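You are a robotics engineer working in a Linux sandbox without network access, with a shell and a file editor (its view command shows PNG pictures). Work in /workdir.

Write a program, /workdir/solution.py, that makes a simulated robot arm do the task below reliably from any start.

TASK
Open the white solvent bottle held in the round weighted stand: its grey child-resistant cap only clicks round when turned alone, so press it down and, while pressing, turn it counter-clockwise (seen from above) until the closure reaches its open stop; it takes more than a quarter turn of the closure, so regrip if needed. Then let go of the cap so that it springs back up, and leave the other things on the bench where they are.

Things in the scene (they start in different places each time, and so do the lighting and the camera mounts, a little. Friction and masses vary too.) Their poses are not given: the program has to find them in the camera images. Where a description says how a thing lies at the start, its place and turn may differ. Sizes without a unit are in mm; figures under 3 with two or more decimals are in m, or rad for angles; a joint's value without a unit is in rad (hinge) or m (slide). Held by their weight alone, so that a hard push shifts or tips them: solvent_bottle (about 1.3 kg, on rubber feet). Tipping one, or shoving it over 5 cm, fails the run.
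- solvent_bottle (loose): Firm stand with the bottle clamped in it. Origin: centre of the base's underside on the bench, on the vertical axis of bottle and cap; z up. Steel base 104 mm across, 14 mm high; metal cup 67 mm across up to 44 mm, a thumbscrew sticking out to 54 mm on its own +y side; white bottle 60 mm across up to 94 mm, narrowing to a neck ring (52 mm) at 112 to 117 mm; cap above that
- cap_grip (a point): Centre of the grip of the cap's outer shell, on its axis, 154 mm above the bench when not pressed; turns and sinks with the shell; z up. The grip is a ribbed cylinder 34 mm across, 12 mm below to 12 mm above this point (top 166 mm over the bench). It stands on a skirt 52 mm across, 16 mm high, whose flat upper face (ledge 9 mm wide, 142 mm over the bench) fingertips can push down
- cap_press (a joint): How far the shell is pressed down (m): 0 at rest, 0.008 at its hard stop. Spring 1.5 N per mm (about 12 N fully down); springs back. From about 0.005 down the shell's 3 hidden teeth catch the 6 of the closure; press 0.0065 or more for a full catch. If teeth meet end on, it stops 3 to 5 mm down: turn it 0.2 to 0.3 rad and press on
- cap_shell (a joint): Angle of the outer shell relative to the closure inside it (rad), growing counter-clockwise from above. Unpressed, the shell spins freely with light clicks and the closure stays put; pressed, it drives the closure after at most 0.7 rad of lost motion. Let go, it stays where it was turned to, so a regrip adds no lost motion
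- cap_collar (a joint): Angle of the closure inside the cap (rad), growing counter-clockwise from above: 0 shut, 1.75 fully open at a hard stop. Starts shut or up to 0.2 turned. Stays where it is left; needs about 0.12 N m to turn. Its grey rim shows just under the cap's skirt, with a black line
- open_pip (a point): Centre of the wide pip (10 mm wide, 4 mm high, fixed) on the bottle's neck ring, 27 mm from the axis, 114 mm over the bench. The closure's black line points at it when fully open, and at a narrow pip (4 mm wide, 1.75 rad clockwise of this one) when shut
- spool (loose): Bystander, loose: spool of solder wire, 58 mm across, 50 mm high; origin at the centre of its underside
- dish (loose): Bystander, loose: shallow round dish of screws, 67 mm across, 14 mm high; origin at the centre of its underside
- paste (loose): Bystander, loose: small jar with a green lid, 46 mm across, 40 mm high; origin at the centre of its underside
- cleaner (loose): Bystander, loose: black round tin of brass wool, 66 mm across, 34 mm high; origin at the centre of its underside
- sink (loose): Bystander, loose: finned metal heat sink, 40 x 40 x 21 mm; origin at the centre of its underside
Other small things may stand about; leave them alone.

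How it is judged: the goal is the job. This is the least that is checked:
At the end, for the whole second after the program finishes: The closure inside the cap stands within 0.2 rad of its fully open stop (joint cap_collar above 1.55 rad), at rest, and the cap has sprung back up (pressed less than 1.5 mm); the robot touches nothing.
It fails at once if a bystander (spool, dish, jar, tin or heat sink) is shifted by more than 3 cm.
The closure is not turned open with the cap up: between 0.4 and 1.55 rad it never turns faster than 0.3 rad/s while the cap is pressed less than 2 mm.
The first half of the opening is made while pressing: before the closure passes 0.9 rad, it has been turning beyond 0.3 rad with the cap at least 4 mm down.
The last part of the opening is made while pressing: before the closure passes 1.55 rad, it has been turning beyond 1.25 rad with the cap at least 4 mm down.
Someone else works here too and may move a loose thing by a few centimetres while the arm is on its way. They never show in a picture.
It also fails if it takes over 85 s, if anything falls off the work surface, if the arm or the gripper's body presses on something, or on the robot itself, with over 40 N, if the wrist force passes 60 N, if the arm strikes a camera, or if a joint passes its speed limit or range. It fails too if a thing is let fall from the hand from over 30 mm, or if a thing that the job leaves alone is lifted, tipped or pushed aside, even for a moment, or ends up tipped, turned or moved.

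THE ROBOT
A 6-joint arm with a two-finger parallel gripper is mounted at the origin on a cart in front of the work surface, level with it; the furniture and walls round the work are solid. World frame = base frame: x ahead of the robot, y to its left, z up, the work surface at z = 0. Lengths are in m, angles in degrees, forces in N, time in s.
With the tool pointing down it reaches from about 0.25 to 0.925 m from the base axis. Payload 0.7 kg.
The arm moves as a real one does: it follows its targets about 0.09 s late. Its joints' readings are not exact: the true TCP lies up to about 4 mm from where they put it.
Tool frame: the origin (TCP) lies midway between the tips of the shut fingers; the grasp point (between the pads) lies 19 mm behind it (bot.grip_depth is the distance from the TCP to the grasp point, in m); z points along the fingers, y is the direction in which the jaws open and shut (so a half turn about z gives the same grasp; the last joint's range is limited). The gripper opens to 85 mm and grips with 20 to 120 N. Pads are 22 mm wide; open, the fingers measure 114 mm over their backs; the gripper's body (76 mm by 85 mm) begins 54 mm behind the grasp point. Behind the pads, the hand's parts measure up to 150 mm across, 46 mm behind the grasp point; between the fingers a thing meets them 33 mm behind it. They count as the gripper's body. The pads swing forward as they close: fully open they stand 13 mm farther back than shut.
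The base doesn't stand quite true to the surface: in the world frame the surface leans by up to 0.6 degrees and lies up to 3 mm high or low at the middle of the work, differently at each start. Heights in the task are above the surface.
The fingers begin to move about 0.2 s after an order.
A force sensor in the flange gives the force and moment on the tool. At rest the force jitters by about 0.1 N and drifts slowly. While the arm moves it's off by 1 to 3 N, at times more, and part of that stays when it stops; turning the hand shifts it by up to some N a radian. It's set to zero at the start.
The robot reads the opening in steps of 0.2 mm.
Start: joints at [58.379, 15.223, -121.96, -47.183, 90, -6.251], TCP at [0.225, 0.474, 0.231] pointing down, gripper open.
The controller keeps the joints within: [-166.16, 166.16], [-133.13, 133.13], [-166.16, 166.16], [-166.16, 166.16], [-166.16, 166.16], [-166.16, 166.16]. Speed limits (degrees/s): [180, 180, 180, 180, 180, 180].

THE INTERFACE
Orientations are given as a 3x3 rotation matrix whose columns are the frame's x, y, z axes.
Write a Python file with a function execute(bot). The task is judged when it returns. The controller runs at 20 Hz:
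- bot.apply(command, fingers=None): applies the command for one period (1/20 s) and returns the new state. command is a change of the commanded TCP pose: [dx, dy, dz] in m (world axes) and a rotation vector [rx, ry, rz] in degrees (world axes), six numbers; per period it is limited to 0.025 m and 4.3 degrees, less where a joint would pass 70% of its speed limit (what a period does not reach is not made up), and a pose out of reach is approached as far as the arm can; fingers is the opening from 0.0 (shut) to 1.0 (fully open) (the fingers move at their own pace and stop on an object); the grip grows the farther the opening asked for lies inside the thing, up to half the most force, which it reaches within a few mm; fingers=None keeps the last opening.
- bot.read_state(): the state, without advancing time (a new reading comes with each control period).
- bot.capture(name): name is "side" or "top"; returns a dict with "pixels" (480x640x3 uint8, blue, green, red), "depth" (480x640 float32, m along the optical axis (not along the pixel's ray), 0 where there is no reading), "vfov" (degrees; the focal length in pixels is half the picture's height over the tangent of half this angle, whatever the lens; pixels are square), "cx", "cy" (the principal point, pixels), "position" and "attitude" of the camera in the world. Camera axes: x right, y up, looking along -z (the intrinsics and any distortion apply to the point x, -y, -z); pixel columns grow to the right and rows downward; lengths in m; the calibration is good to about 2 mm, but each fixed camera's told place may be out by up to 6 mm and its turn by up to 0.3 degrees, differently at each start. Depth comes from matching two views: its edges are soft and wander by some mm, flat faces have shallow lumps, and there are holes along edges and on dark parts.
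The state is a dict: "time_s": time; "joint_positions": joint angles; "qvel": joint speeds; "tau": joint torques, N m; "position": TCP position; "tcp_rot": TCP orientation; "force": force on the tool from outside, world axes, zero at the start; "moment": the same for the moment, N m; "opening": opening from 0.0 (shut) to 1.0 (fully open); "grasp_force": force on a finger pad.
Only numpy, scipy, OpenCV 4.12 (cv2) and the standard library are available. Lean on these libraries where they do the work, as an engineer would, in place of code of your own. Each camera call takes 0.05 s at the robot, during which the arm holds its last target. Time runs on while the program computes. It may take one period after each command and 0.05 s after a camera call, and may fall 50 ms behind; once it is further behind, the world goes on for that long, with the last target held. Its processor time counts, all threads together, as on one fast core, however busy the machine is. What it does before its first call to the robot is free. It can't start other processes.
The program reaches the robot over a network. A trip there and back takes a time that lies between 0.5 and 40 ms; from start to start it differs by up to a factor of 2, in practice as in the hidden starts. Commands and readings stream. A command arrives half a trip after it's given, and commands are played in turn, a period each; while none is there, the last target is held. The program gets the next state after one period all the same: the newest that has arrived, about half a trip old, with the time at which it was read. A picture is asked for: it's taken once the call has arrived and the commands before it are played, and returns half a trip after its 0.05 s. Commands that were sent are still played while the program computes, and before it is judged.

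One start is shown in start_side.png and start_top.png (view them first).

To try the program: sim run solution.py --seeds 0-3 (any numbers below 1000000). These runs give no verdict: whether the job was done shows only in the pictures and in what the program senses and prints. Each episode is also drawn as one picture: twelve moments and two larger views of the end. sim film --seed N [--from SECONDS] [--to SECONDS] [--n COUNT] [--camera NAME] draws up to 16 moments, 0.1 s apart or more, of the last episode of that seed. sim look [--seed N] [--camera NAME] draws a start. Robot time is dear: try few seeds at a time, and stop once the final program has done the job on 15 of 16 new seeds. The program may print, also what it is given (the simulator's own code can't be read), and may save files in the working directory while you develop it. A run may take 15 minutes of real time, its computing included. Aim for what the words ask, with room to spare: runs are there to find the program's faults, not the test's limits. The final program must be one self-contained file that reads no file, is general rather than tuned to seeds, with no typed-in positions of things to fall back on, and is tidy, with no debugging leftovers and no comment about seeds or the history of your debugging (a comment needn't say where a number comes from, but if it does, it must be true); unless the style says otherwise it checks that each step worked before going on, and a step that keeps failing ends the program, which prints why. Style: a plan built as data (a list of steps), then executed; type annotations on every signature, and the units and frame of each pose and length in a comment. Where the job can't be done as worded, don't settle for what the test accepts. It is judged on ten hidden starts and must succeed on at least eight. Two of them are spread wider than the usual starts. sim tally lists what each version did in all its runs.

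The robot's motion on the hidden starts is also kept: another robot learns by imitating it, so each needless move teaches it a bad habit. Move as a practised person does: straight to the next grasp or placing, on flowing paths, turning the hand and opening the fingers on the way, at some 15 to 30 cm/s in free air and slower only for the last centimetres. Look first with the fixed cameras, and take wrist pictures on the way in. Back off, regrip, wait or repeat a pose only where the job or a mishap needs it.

View /workdir/start_side.png

View /workdir/start_top.png

```bash
cd /workdir; ls -la; sim --help; sim run --help; sim look --help; nproc; python3 -V
```

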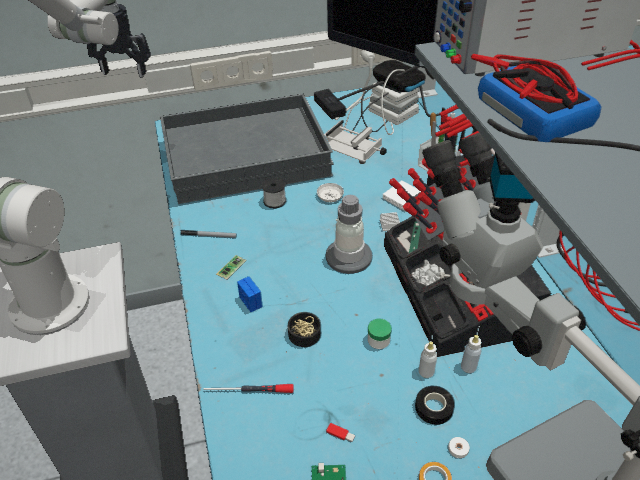

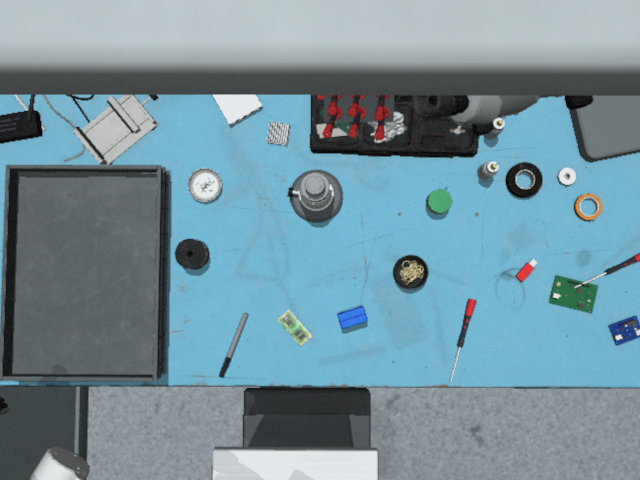

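```text
total 936
drwxr-xr-x  3 agent agent   4096 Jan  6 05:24 .
drwxr-xr-x 23 root  root    4096 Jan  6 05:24 ..
drwxr-xr-x  2 agent agent   4096 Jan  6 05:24 pics
-rw-r--r--  1 agent agent 495455 Jan  1  1970 start_side.png
-rw-r--r--  1 agent agent 448458 Jan  1  1970 start_top.png
usage: sim [-h] {run,look,film,tally} ...

positional arguments:
  {run,look,film,tally}

options:
  -h, --help            show this help message and exit
usage: sim run [-h] [--seeds SEEDS] [--film] program

positional arguments:
  program

options:
  -h, --help     show this help message and exit
  --seeds SEEDS
  --film
usage: sim look [-h] [--seed SEED] [--camera CAMERA]

options:
  -h, --help       show this help message and exit
  --seed SEED
  --camera CAMERA
4
Python 3.13.15
```

```bash
cd /workdir; mkdir -p dev; cat > dev/grab.py <<'E'
import numpy as np, pickle, time, os
def execute(bot):
    s=bot.read_state()
    d={n:bot.capture(n) for n in ("top","side")}
    d['top2']=bot.capture('top')
    d['s']=s
    k=len([f for f in os.listdir('/workdir/dev') if f.endswith('.pkl')])
    pickle.dump(d,open(f'/workdir/dev/c{k}_{os.getpid()}.pkl','wb'))
    print(s, bot.grip_depth, [a for a in dir(bot) if not a.startswith('_')])
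    for n in ("top","side"): print({k:v for k,v in d[n].items() if k not in('pixels','depth')})
E
sim run dev/grab.py --seeds 0-5; ls dev pics
```

```text
seed 0: ran (1.56 s)
  peaks (forces smoothed over 0.04 s; joint_speed as a share of its limit): {'wrist_N': 0.02, 'joint_speed': 0.0}
  printed:
    {'time_s': 0.0, 'joint_positions': array([  58.37865667,   15.25285738, -121.98628276,  -47.16218925,
             90.0002976 ,   -6.2511979 ]), 'qvel': array([ 0.08877038, -0.04395349, -0.18736729, -0.12611085, -0.13975435,
            0.00685679]), 'tau': array([-2.04020676e-02, -1.68413211e+01,  1.13434541e+01, -2.53141658e+00,
           -7.26631265e-03,  8.42273264e-03]), 'position': array([0.22478007, 0.47409304, 0.23078927]), 'tcp_rot': array([[ 4.28463913e-01,  9.03558616e-01, -7.08586243e-04],
           [ 9.03557909e-01, -4.28464472e-01, -1.14092296e-03],
           [-1.33449480e-03, -1.51404388e-04, -9.99999098e-01]]), 'force': array([0., 0., 0.]), 'moment': array([-4.96448958e-05, -6.98519544e-04,  4.22541737e-04]), 'grasp_force': 0.0, 'opening': 1.0003747072599531} 0.0187 ['PlanningError', 'apply', 'capture', 'grip_depth', 'read_state']
    {'vfov': 36.27209327925994, 'cx': 326.11846162079456, 'cy': 231.15437448388667, 'position': array([ 0.4816252 , -0.04473457,  1.42903518]), 'attitude': array([[ 0.0026862 ,  0.99806638, -0.06209904],
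           [-0.99998832,  0.00243145, -0.00417756],
           [-0.00401849,  0.06210953,  0.99806125]])}
    {'vfov': 41.24004064569327, 'cx': 314.33875607119336, 'cy': 235.5596271750245, 'position': array([ 0.31379435, -1.00947996,  0.99275504]), 'attitude': array([[ 0.96691727,  0.18471   , -0.17593521],
           [-0.25430359,  0.64386298, -0.72164406],
           [-0.02001671,  0.74251106,  0.66953465]])}
seed 1: ran (1.51 s)
  peaks (forces smoothed over 0.04 s; joint_speed as a share of its limit): {'wrist_N': 0.03, 'joint_speed': 0.0}
  printed:
    {'time_s': 0.0, 'joint_positions': array([  58.37892678,   15.25261224, -121.98661213,  -47.16221947,
             90.0004207 ,   -6.25092428]), 'qvel': array([-0.03647759,  0.02414784, -0.13187234, -0.0137107 ,  0.1682115 ,
            0.1316836 ]), 'tau': array([-1.15367750e-01, -1.66827289e+01,  1.14438949e+01, -2.53648723e+00,
            1.26119131e-02,  1.95267768e-02]), 'position': array([0.22477614, 0.47409224, 0.23078928]), 'tcp_rot': array([[ 4.28463968e-01,  9.03558588e-01, -7.10904511e-04],
           [ 9.03557882e-01, -4.28464530e-01, -1.14060242e-03],
           [-1.33519848e-03, -1.53636336e-04, -9.99999097e-01]]), 'force': array([0., 0., 0.]), 'moment': array([0.00809624, 0.00539718, 0.00305075]), 'grasp_force': 0.0, 'opening': 1.0003747072599531} 0.0187 ['PlanningError', 'apply', 'capture', 'grip_depth', 'read_state']
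    {'vfov': 36.27209327925994, 'cx': 326.11846162079456, 'cy': 231.15437448388667, 'position': array([ 0.49292826, -0.04669263,  1.42219731]), 'attitude': array([[-0.01925565,  0.99938158, -0.02942245],
           [-0.99979319, -0.01905434,  0.00710727],
           [ 0.00654224,  0.02955322,  0.9995418 ]])}
    {'vfov': 41.24004064569327, 'cx': 314.33875607119336, 'cy': 235.5596271750245, 'position': array([ 0.33965259, -0.99838896,  1.02072369]), 'attitude': array([[ 0.97211281,  0.17471663, -0.15643138],
           [-0.23394677,  0.67613493, -0.69864903],
           [-0.01629688,  0.71576229,  0.69815382]])}
seed 2: ran (1.54 s)
  peaks (forces smoothed over 0.04 s; joint_speed as a share of its limit): {'wrist_N': 0.01, 'joint_speed': 0.0}
  printed:
    {'time_s': 0.0, 'joint_positions': array([  58.37883373,   15.25302353, -121.98646037,  -47.16225642,
             90.00020364,   -6.25084414]), 'qvel': array([-0.06768678, -0.06885801,  0.11024891,  0.08123307,  0.09573015,
           -0.14668879]), 'tau': array([ 6.52932892e-03, -1.69295960e+01,  9.14846102e+00, -2.52973582e+00,
           -4.56868765e-03, -1.49791894e-02]), 'position': array([0.22477824, 0.47409247, 0.23078671]), 'tcp_rot': array([[ 4.28466696e-01,  9.03557296e-01, -7.09717349e-04],
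           [ 9.03556582e-01, -4.28467258e-01, -1.14589566e-03],
           [-1.33947303e-03, -1.50291654e-04, -9.99999092e-01]]), 'force': array([0., 0., 0.]), 'moment': array([-0.00012429,  0.00117621,  0.00088697]), 'grasp_force': 0.0, 'opening': 1.0003747072599531} 0.0187 ['PlanningError', 'apply', 'capture', 'grip_depth', 'read_state']
    {'vfov': 36.27209327925994, 'cx': 326.11846162079456, 'cy': 231.15437448388667, 'position': array([ 0.46487401, -0.06505836,  1.4498707 ]), 'attitude': array([[-0.0294058 ,  0.99766889, -0.06157985],
           [-0.99950005, -0.03006396, -0.00978854],
           [-0.01161706,  0.06126122,  0.99805416]])}
    {'vfov': 41.24004064569327, 'cx': 314.33875607119336, 'cy': 235.5596271750245, 'position': array([ 0.3345066 , -1.01100654,  1.00602809]), 'attitude': array([[ 0.97044002,  0.16845932, -0.17282252],
           [-0.24101327,  0.63906584, -0.73041594],
           [-0.0126004 ,  0.75047739,  0.660776  ]])}
seed 3: ran (1.52 s)
  peaks (forces smoothed over 0.04 s; joint_speed as a share of its limit): {'wrist_N': 0.02, 'joint_speed': 0.0}
  printed:
    {'time_s': 0.0, 'joint_positions': array([  58.37844043,   15.25303901, -121.98653823,  -47.16227535,
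             90.00022235,   -6.2509928 ]), 'qvel': array([-0.07674994,  0.09792174,  0.0223744 ,  0.09157325, -0.044158  ,
           -0.09689004]), 'tau': array([ 1.44704274e-01, -1.69771069e+01,  9.13647529e+00, -2.50547565e+00,
            1.28858524e-02, -2.85312168e-03]), 'position': array([0.22478114, 0.47409048, 0.23078608]), 'tcp_rot': array([[ 4.28470553e-01,  9.03555466e-01, -7.10684020e-04],
           [ 9.03554751e-01, -4.28471116e-01, -1.14682540e-03],
           [-1.34072793e-03, -1.50761010e-04, -9.99999090e-01]]), 'force': array([0., 0., 0.]), 'moment': array([-0.00637372,  0.0009983 ,  0.00485885]), 'grasp_force': 0.0, 'opening': 1.0003747072599531} 0.0187 ['PlanningError', 'apply', 'capture', 'grip_depth', 'read_state']
    {'vfov': 36.27209327925994, 'cx': 326.11846162079456, 'cy': 231.15437448388667, 'position': array([ 0.46834092, -0.05957954,  1.44243555]), 'attitude': array([[-0.01247227,  0.9983822 , -0.05547452],
           [-0.99990382, -0.01278936, -0.00536454],
           [-0.00606534,  0.05540228,  0.99844569]])}
    {'vfov': 41.24004064569327, 'cx': 314.33875607119336, 'cy': 235.5596271750245, 'position': array([ 0.30324742, -1.00935447,  1.00278567]), 'attitude': array([[ 0.97292964,  0.13175159, -0.18986688],
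           [-0.22898213,  0.66059441, -0.71497007],
           [ 0.03122656,  0.7390917 ,  0.67288064]])}
seed 4: ran (1.52 s)
  peaks (forces smoothed over 0.04 s; joint_speed as a share of its limit): {'wrist_N': 0.03, 'joint_speed': 0.0}
  printed:
    {'time_s': 0.0, 'joint_positions': array([  58.37888211,   15.25264099, -121.98670243,  -47.16206359,
             90.00038231,   -6.25099671]), 'qvel': array([-0.01321483,  0.04144548, -0.02248096, -0.08284952, -0.09981354,
            0.0515989 ]), 'tau': array([-7.94175647e-02, -1.67229027e+01,  9.23422701e+00, -2.53149950e+00,
           -2.50612902e-02, -1.13138750e-02]), 'position': array([0.22477593, 0.47409085, 0.23078794]), 'tcp_rot': array([[ 4.28463527e-01,  9.03558796e-01, -7.12850680e-04],
           [ 9.03558084e-01, -4.28464092e-01, -1.14503931e-03],
           [-1.34004126e-03, -1.53494413e-04, -9.99999090e-01]]), 'force': array([0., 0., 0.]), 'moment': array([ 0.00113065, -0.00211469,  0.0098957 ]), 'grasp_force': 0.0, 'opening': 1.0003747072599531} 0.0187 ['PlanningError', 'apply', 'capture', 'grip_depth', 'read_state']
    {'vfov': 36.27209327925994, 'cx': 326.11846162079456, 'cy': 231.15437448388667, 'position': array([ 0.49168336, -0.04676003,  1.42174236]), 'attitude': array([[-0.03288408,  0.99774433, -0.05852263],
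           [-0.99942389, -0.03233454,  0.01031292],
           [ 0.00839736,  0.05882804,  0.99823281]])}
    {'vfov': 41.24004064569327, 'cx': 314.33875607119336, 'cy': 235.5596271750245, 'position': array([ 0.32623288, -0.9958734 ,  1.02509454]), 'attitude': array([[ 0.9716559 ,  0.15461472, -0.178827  ],
           [-0.23619025,  0.66677257, -0.70684404],
           [ 0.00994844,  0.72904638,  0.68439199]])}
seed 5: ran (1.54 s)
  peaks (forces smoothed over 0.04 s; joint_speed as a share of its limit): {'wrist_N': 0.02, 'joint_speed': 0.0}
  printed:
    {'time_s': 0.0, 'joint_positions': array([  58.37882545,   15.25293056, -121.98654588,  -47.16249802,
             90.000413  ,   -6.2511061 ]), 'qvel': array([ 0.04451375,  0.18850588, -0.06935704, -0.13291588,  0.04021197,
           -0.01947638]), 'tau': array([-3.62202653e-02, -1.69910560e+01,  9.12028637e+00, -2.51093801e+00,
           -3.12321471e-02,  9.73192909e-03]), 'position': array([0.22477777, 0.47409307, 0.23078766]), 'tcp_rot': array([[ 4.28462699e-01,  9.03559190e-01, -7.10549901e-04],
           [ 9.03558484e-01, -4.28463261e-01, -1.14027833e-03],
           [-1.33475350e-03, -1.53456658e-04, -9.99999097e-01]]), 'force': array([0., 0., 0.]), 'moment': array([-0.00952353, -0.00334953, -0.00081249]), 'grasp_force': 0.0, 'opening': 1.0003747072599531} 0.0187 ['PlanningError', 'apply', 'capture', 'grip_depth', 'read_state']
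    {'vfov': 36.27209327925994, 'cx': 326.11846162079456, 'cy': 231.15437448388667, 'position': array([ 0.45803331, -0.06152249,  1.44753895]), 'attitude': array([[-0.01987188,  0.99732885, -0.07028702],
           [-0.99978393, -0.02025122, -0.00468847],
           [-0.00609934,  0.07017866,  0.99751579]])}
    {'vfov': 41.24004064569327, 'cx': 314.33875607119336, 'cy': 235.5596271750245, 'position': array([ 0.34234483, -1.017733  ,  0.995341  ]), 'attitude': array([[ 0.97617137,  0.15600201, -0.15084043],
           [-0.21630475,  0.64387683, -0.73391749],
           [-0.01736995,  0.74905674,  0.6622781 ]])}
6 run
dev:
c0_876.pkl
c1_878.pkl
c2_877.pkl
c3_875.pkl
c4_919.pkl
c5_922.pkl
grab.py

pics:
```

```bash
cd /workdir; cat > dev/v.py <<'E'
import numpy as np, pickle, glob, cv2
def cloud(c):
    d=c['depth'];f=240/np.tan(np.radians(c['vfov'])/2)
    v,u=np.mgrid[:480,:640]
    P=np.stack([(u-c['cx'])/f*d,-(v-c['cy'])/f*d,-d],-1)
    return P@c['attitude'].T+c['position']
if __name__=='__main__':
  rows=[];full=[]
  for fn in sorted(glob.glob('dev/c*.pkl')):
    D=pickle.load(open(fn,'rb'))
    P=cloud(D['top']);m=(D['top']['depth']>0)&(P[...,2]>.155)&(P[...,2]<.18)&(P[...,0]>.3)&(P[...,0]<.62)&(abs(P[...,1])<.3)
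    n,l,st,ce=cv2.connectedComponentsWithStats(m.astype('u1'));k=1+np.argmax(st[1:,4]);c=np.median(P[l==k],0);print(fn,c,st[k])
    row=[]
    for nm in('top','side'):
        C=D[nm];f=240/np.tan(np.radians(C['vfov'])/2);q=(c-[0,0,.04]-C['position'])@C['attitude'];u=int(C['cx']+f*q[0]/-q[2]);v=int(C['cy']-f*q[1]/-q[2])
        sl=np.s_[v-40:v+40,u-40:u+40]
        z=cloud(C)[...,2];zi=cv2.applyColorMap(np.clip(z/.18*255,0,255).astype('u1'),cv2.COLORMAP_TURBO);zi[C['depth']==0]=0
        row+=[cv2.resize(x[sl],None,fx=4,fy=4,interpolation=cv2.INTER_NEAREST) for x in(C['pixels'],zi)]
    rows.append(np.hstack(row));full.append(np.hstack([D['top']['pixels'],D['side']['pixels']]))
  cv2.imwrite('dev/a.png',np.vstack(rows[:4]));cv2.imwrite('dev/b.png',np.vstack(full[:3]))
E
python3 dev/v.py
```

View /workdir/dev/a.png

View /workdir/dev/b.png

```text
dev/c0_876.pkl [ 0.53795905 -0.00571651  0.16375204] [287 218  20  20 296]
dev/c1_878.pkl [ 0.59150705 -0.00094485  0.1650448 ] [287 197  20  18 282]
dev/c2_877.pkl [ 0.44960475 -0.15076001  0.1643512 ] [374 273  20  19 274]
dev/c3_875.pkl [ 0.53098694 -0.13024886  0.16979192] [369 239  21  21 323]
dev/c4_919.pkl [0.61363241 0.10810783 0.16324559] [218 203  21  11 158]
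dev/c5_922.pkl [ 0.49815437 -0.04191179  0.15994506] [310 251  18  20 245]
```

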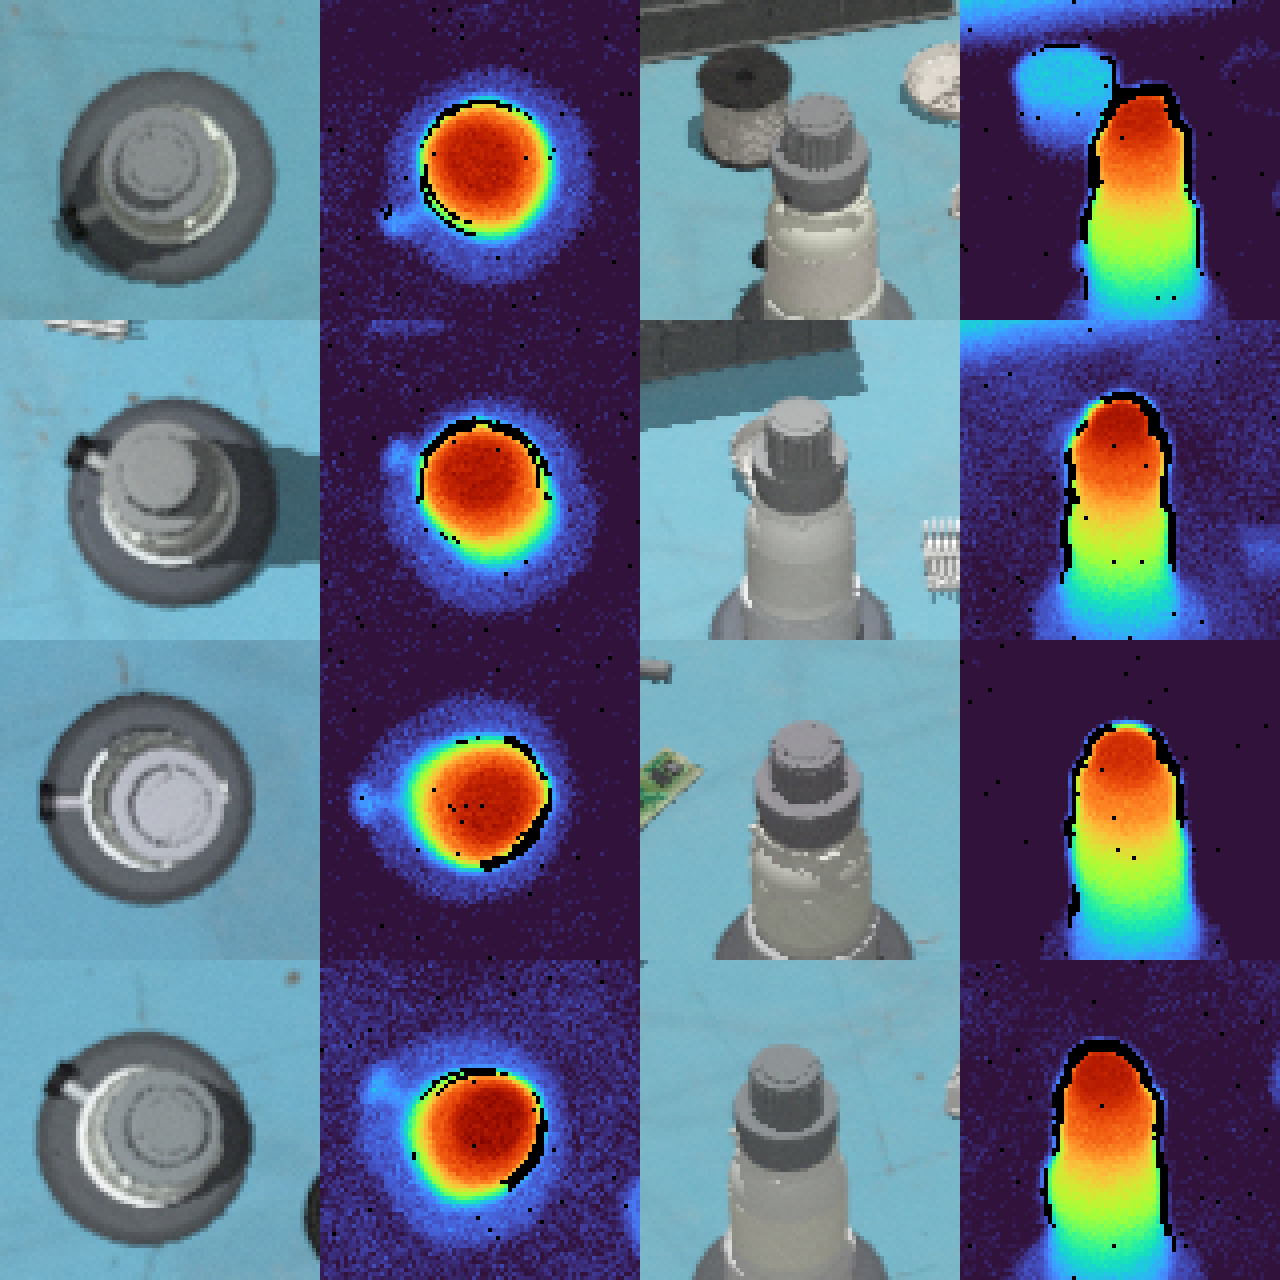

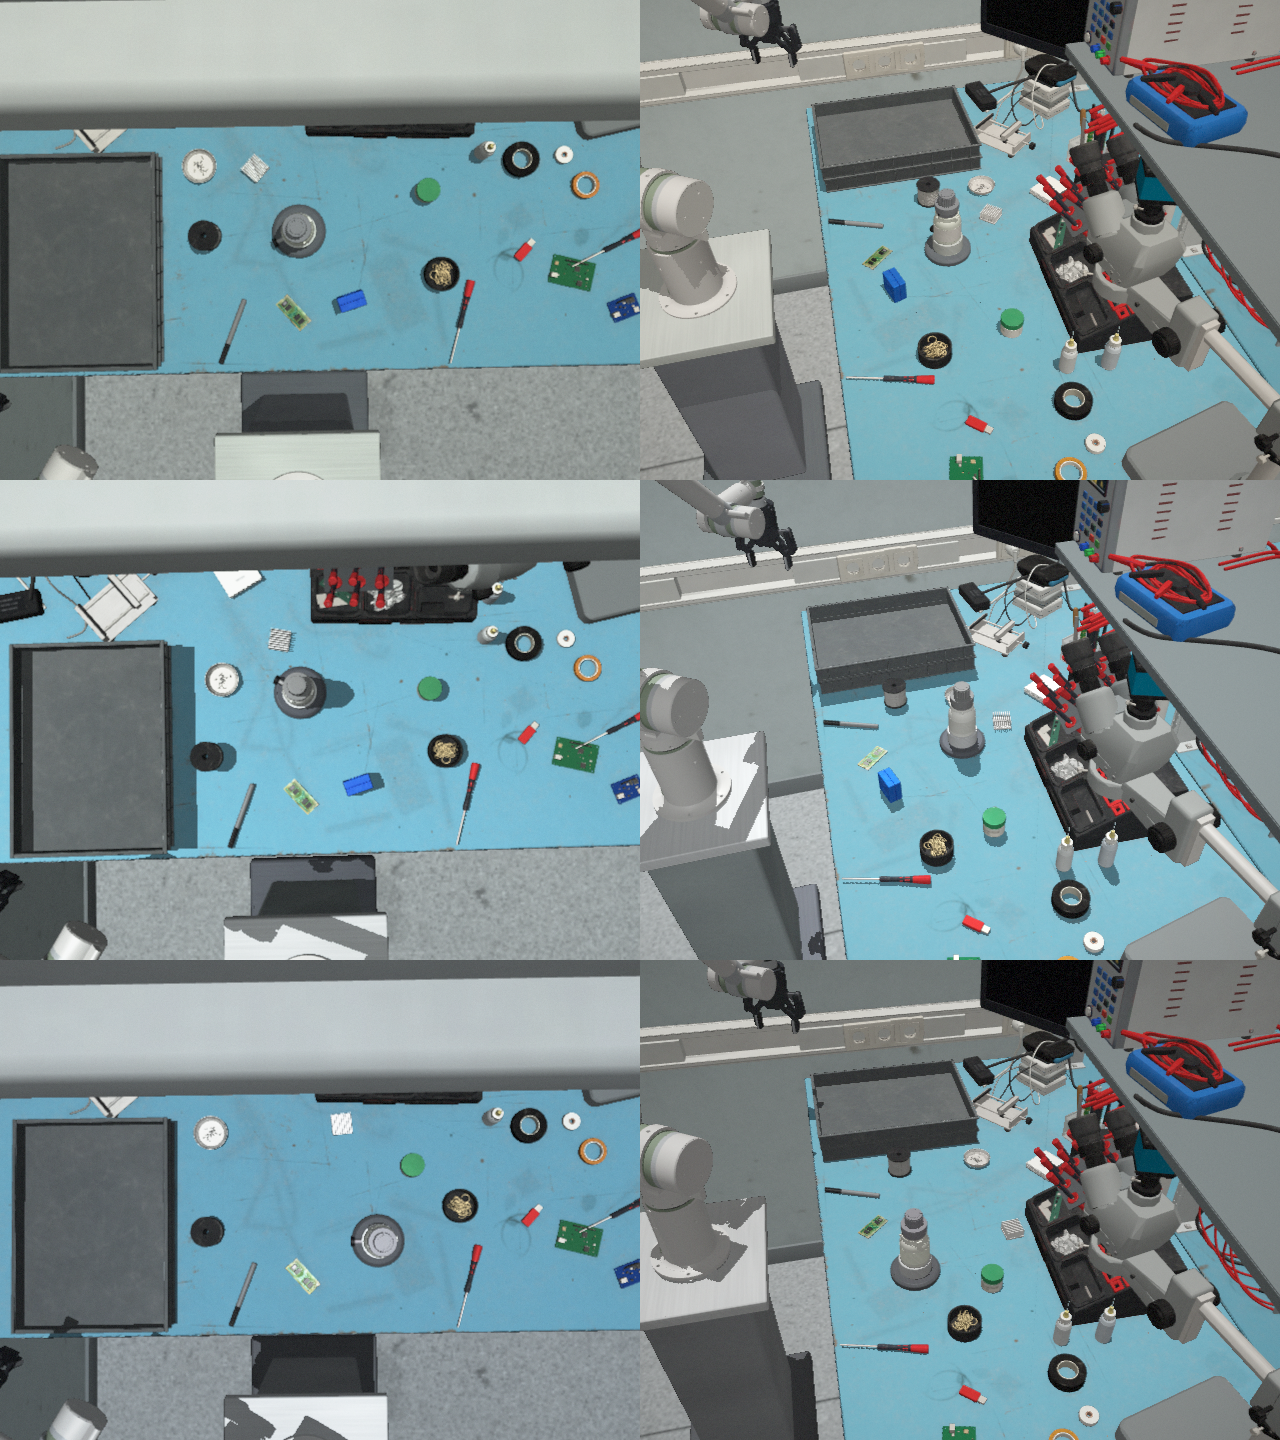

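```bash
cd /workdir; cat > dev/fit.py <<'E'
import numpy as np, pickle, glob, cv2, sys, time
sys.path.insert(0,'dev')
from v import cloud
from scipy.optimize import least_squares
PROF=np.array([[52,0],[52,14],[33.5,14],[33.5,44],[30,44],[30,94],[26,112],[26,142],[17,142],[17,166],[0,166]])/1e3
def sd(P,c):
    q=np.stack([np.hypot(P[:,0]-c[0],P[:,1]-c[1]),P[:,2]-c[2]],1)
    a=PROF[:-1];d=PROF[1:]-a
    t=np.clip(((q[:,None]-a)*d).sum(-1)/(d*d).sum(1),0,1)
    e=q[:,None]-a-t[...,None]*d;n=np.linalg.norm(e,axis=-1);k=n.argmin(1);i=np.arange(len(q))
    return n[i,k]*np.sign(e[i,k,0]*d[k,1]-e[i,k,1]*d[k,0])
def plane(P):
    Q=P[(abs(P[:,2])<.025)&(P[:,0]>.3)&(P[:,0]<.75)&(abs(P[:,1])<.4)][::5]
    A=np.c_[Q[:,0]-.5,Q[:,1],np.ones(len(Q))];m=np.ones(len(Q),bool)
    for t in(.008,.005,.003,.003):
        w=np.linalg.lstsq(A[m],Q[m,2],rcond=None)[0];m=abs(A@w-Q[:,2])<t
    return w
if __name__=='__main__':
  np.set_printoptions(precision=1,suppress=True)
  im=[]
  for fn in sorted(glob.glob('dev/c*.pkl')):
    D=pickle.load(open(fn,'rb'))
    P=cloud(D['top']);m=(D['top']['depth']>0)&(P[...,2]>.15)&(P[...,2]<.18)&(P[...,0]>.3)&(P[...,0]<.65)&(abs(P[...,1])<.3)
    n,l,st,ce=cv2.connectedComponentsWithStats(m.astype('u1'));k=1+np.argmax(st[1:,4]);c=np.median(P[l==k],0)
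    pl=np.full((400,300,3),255,'u1')
    for nm,col in(('top',(0,0,255)),('top2',(0,0,255)),('side',(255,0,0))):
        P=cloud(D[nm])[D[nm]['depth']>0];w=plane(P)
        Q=P[(np.hypot(*(P[:,:2]-c[:2]).T)<.05)&(P[:,2]>.05)&(P[:,2]<.18)]
        r=least_squares(lambda x:sd(Q,x),[c[0],c[1],0],loss='soft_l1',f_scale=.002)
        print(fn,nm,r.x*1e3,'rms %.1f'%(r.fun.std()*1e3),len(Q),'plane deg',np.round(np.degrees(w[:2]),2).tolist(),'z %.1f'%(1e3*w@[c[0]-.5,c[1],1]))
        Q=P[(np.hypot(*(P[:,:2]-c[:2]).T)<.07)&(P[:,2]<.19)]
        for p in Q: cv2.circle(pl,(int(np.hypot(*(p[:2]-r.x[:2]))*4000),int(380-(p[2]-r.x[2])*2000)),0,col)
    cv2.polylines(pl,[np.c_[PROF[:,0]*4000,380-PROF[:,1]*2000].astype('i4')],0,(0,160,0));im.append(pl)
  H=np.zeros((600,500))
  for nm in('top','side'):
    P=cloud(D[nm])[D[nm]['depth']>0];P=P[(P[:,2]<.8)&(P[:,0]>0)&(P[:,0]<1)&(abs(P[:,1])<.6)]
    np.maximum.at(H,(((.6-P[:,1])*500).astype(int),(P[:,0]*500).astype(int)),P[:,2])
  H=cv2.applyColorMap((cv2.dilate(H,np.ones((2,2)))/.6*255).clip(0,255).astype('u1'),cv2.COLORMAP_TURBO)
  for x in range(0,500,50):H[:,x]=128
  for x in range(0,600,50):H[x]=128
  cv2.imwrite('dev/a.png',np.hstack([np.vstack([np.hstack(im[:3]),np.hstack(im[3:6])]),np.pad(H,((0,200),(0,0),(0,0)))]))
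E
python3 dev/fit.py
```

View /workdir/dev/a.png

```text
dev/c0_876.pkl top [538.3  -4.9  -1. ] rms 2.0 876 plane deg [-0.51, 0.23] z -0.8
dev/c0_876.pkl top2 [537.7  -4.7  -0.7] rms 2.1 941 plane deg [-0.5, 0.23] z -0.6
dev/c0_876.pkl side [545.5 -10.8  -3.9] rms 3.1 1155 plane deg [-0.55, -0.02] z -4.1
dev/c1_878.pkl top [592.3  -0.8   0.4] rms 2.2 872 plane deg [0.22, 0.55] z -0.5
dev/c1_878.pkl top2 [593.4  -0.5   0.2] rms 2.1 918 plane deg [0.18, 0.57] z -0.4
dev/c1_878.pkl side [591.4   5.9   2.2] rms 2.9 1150 plane deg [0.24, 0.7] z 2.5
dev/c2_877.pkl top [ 449.3 -152.    -0.4] rms 2.1 860 plane deg [0.45, -0.09] z -2.0
dev/c2_877.pkl top2 [ 447.9 -151.2   -0.2] rms 2.1 931 plane deg [0.45, -0.11] z -1.9
dev/c2_877.pkl side [ 454.8 -144.3   -7.9] rms 2.7 1243 plane deg [0.64, -0.05] z -8.5
dev/c3_875.pkl top [ 529.8 -131.2    5.4] rms 2.1 846 plane deg [0.01, 0.34] z 4.5
dev/c3_875.pkl top2 [ 529.1 -132.3    4.4] rms 2.1 896 plane deg [-0.01, 0.35] z 4.5
dev/c3_875.pkl side [ 523.8 -124.9   -0.2] rms 2.5 1261 plane deg [-0.18, 0.48] z -0.4
dev/c4_919.pkl top [622.  109.2  -0.6] rms 2.3 1042 plane deg [-0.49, -0.12] z -3.1
dev/c4_919.pkl top2 [622.2 107.7  -1.6] rms 2.1 992 plane deg [-0.44, -0.08] z -2.9
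dev/c4_919.pkl side [622.8 107.4   3. ] rms 3.0 1042 plane deg [-0.37, 0.05] z 2.0
dev/c5_922.pkl top [498.2 -41.5  -5.7] rms 2.0 876 plane deg [-0.1, 0.52] z -6.6
dev/c5_922.pkl top2 [498.6 -41.1  -6.9] rms 2.1 873 plane deg [-0.07, 0.51] z -6.6
dev/c5_922.pkl side [494.4 -40.2   5.4] rms 2.8 1267 plane deg [0.05, 0.64] z 3.1
```

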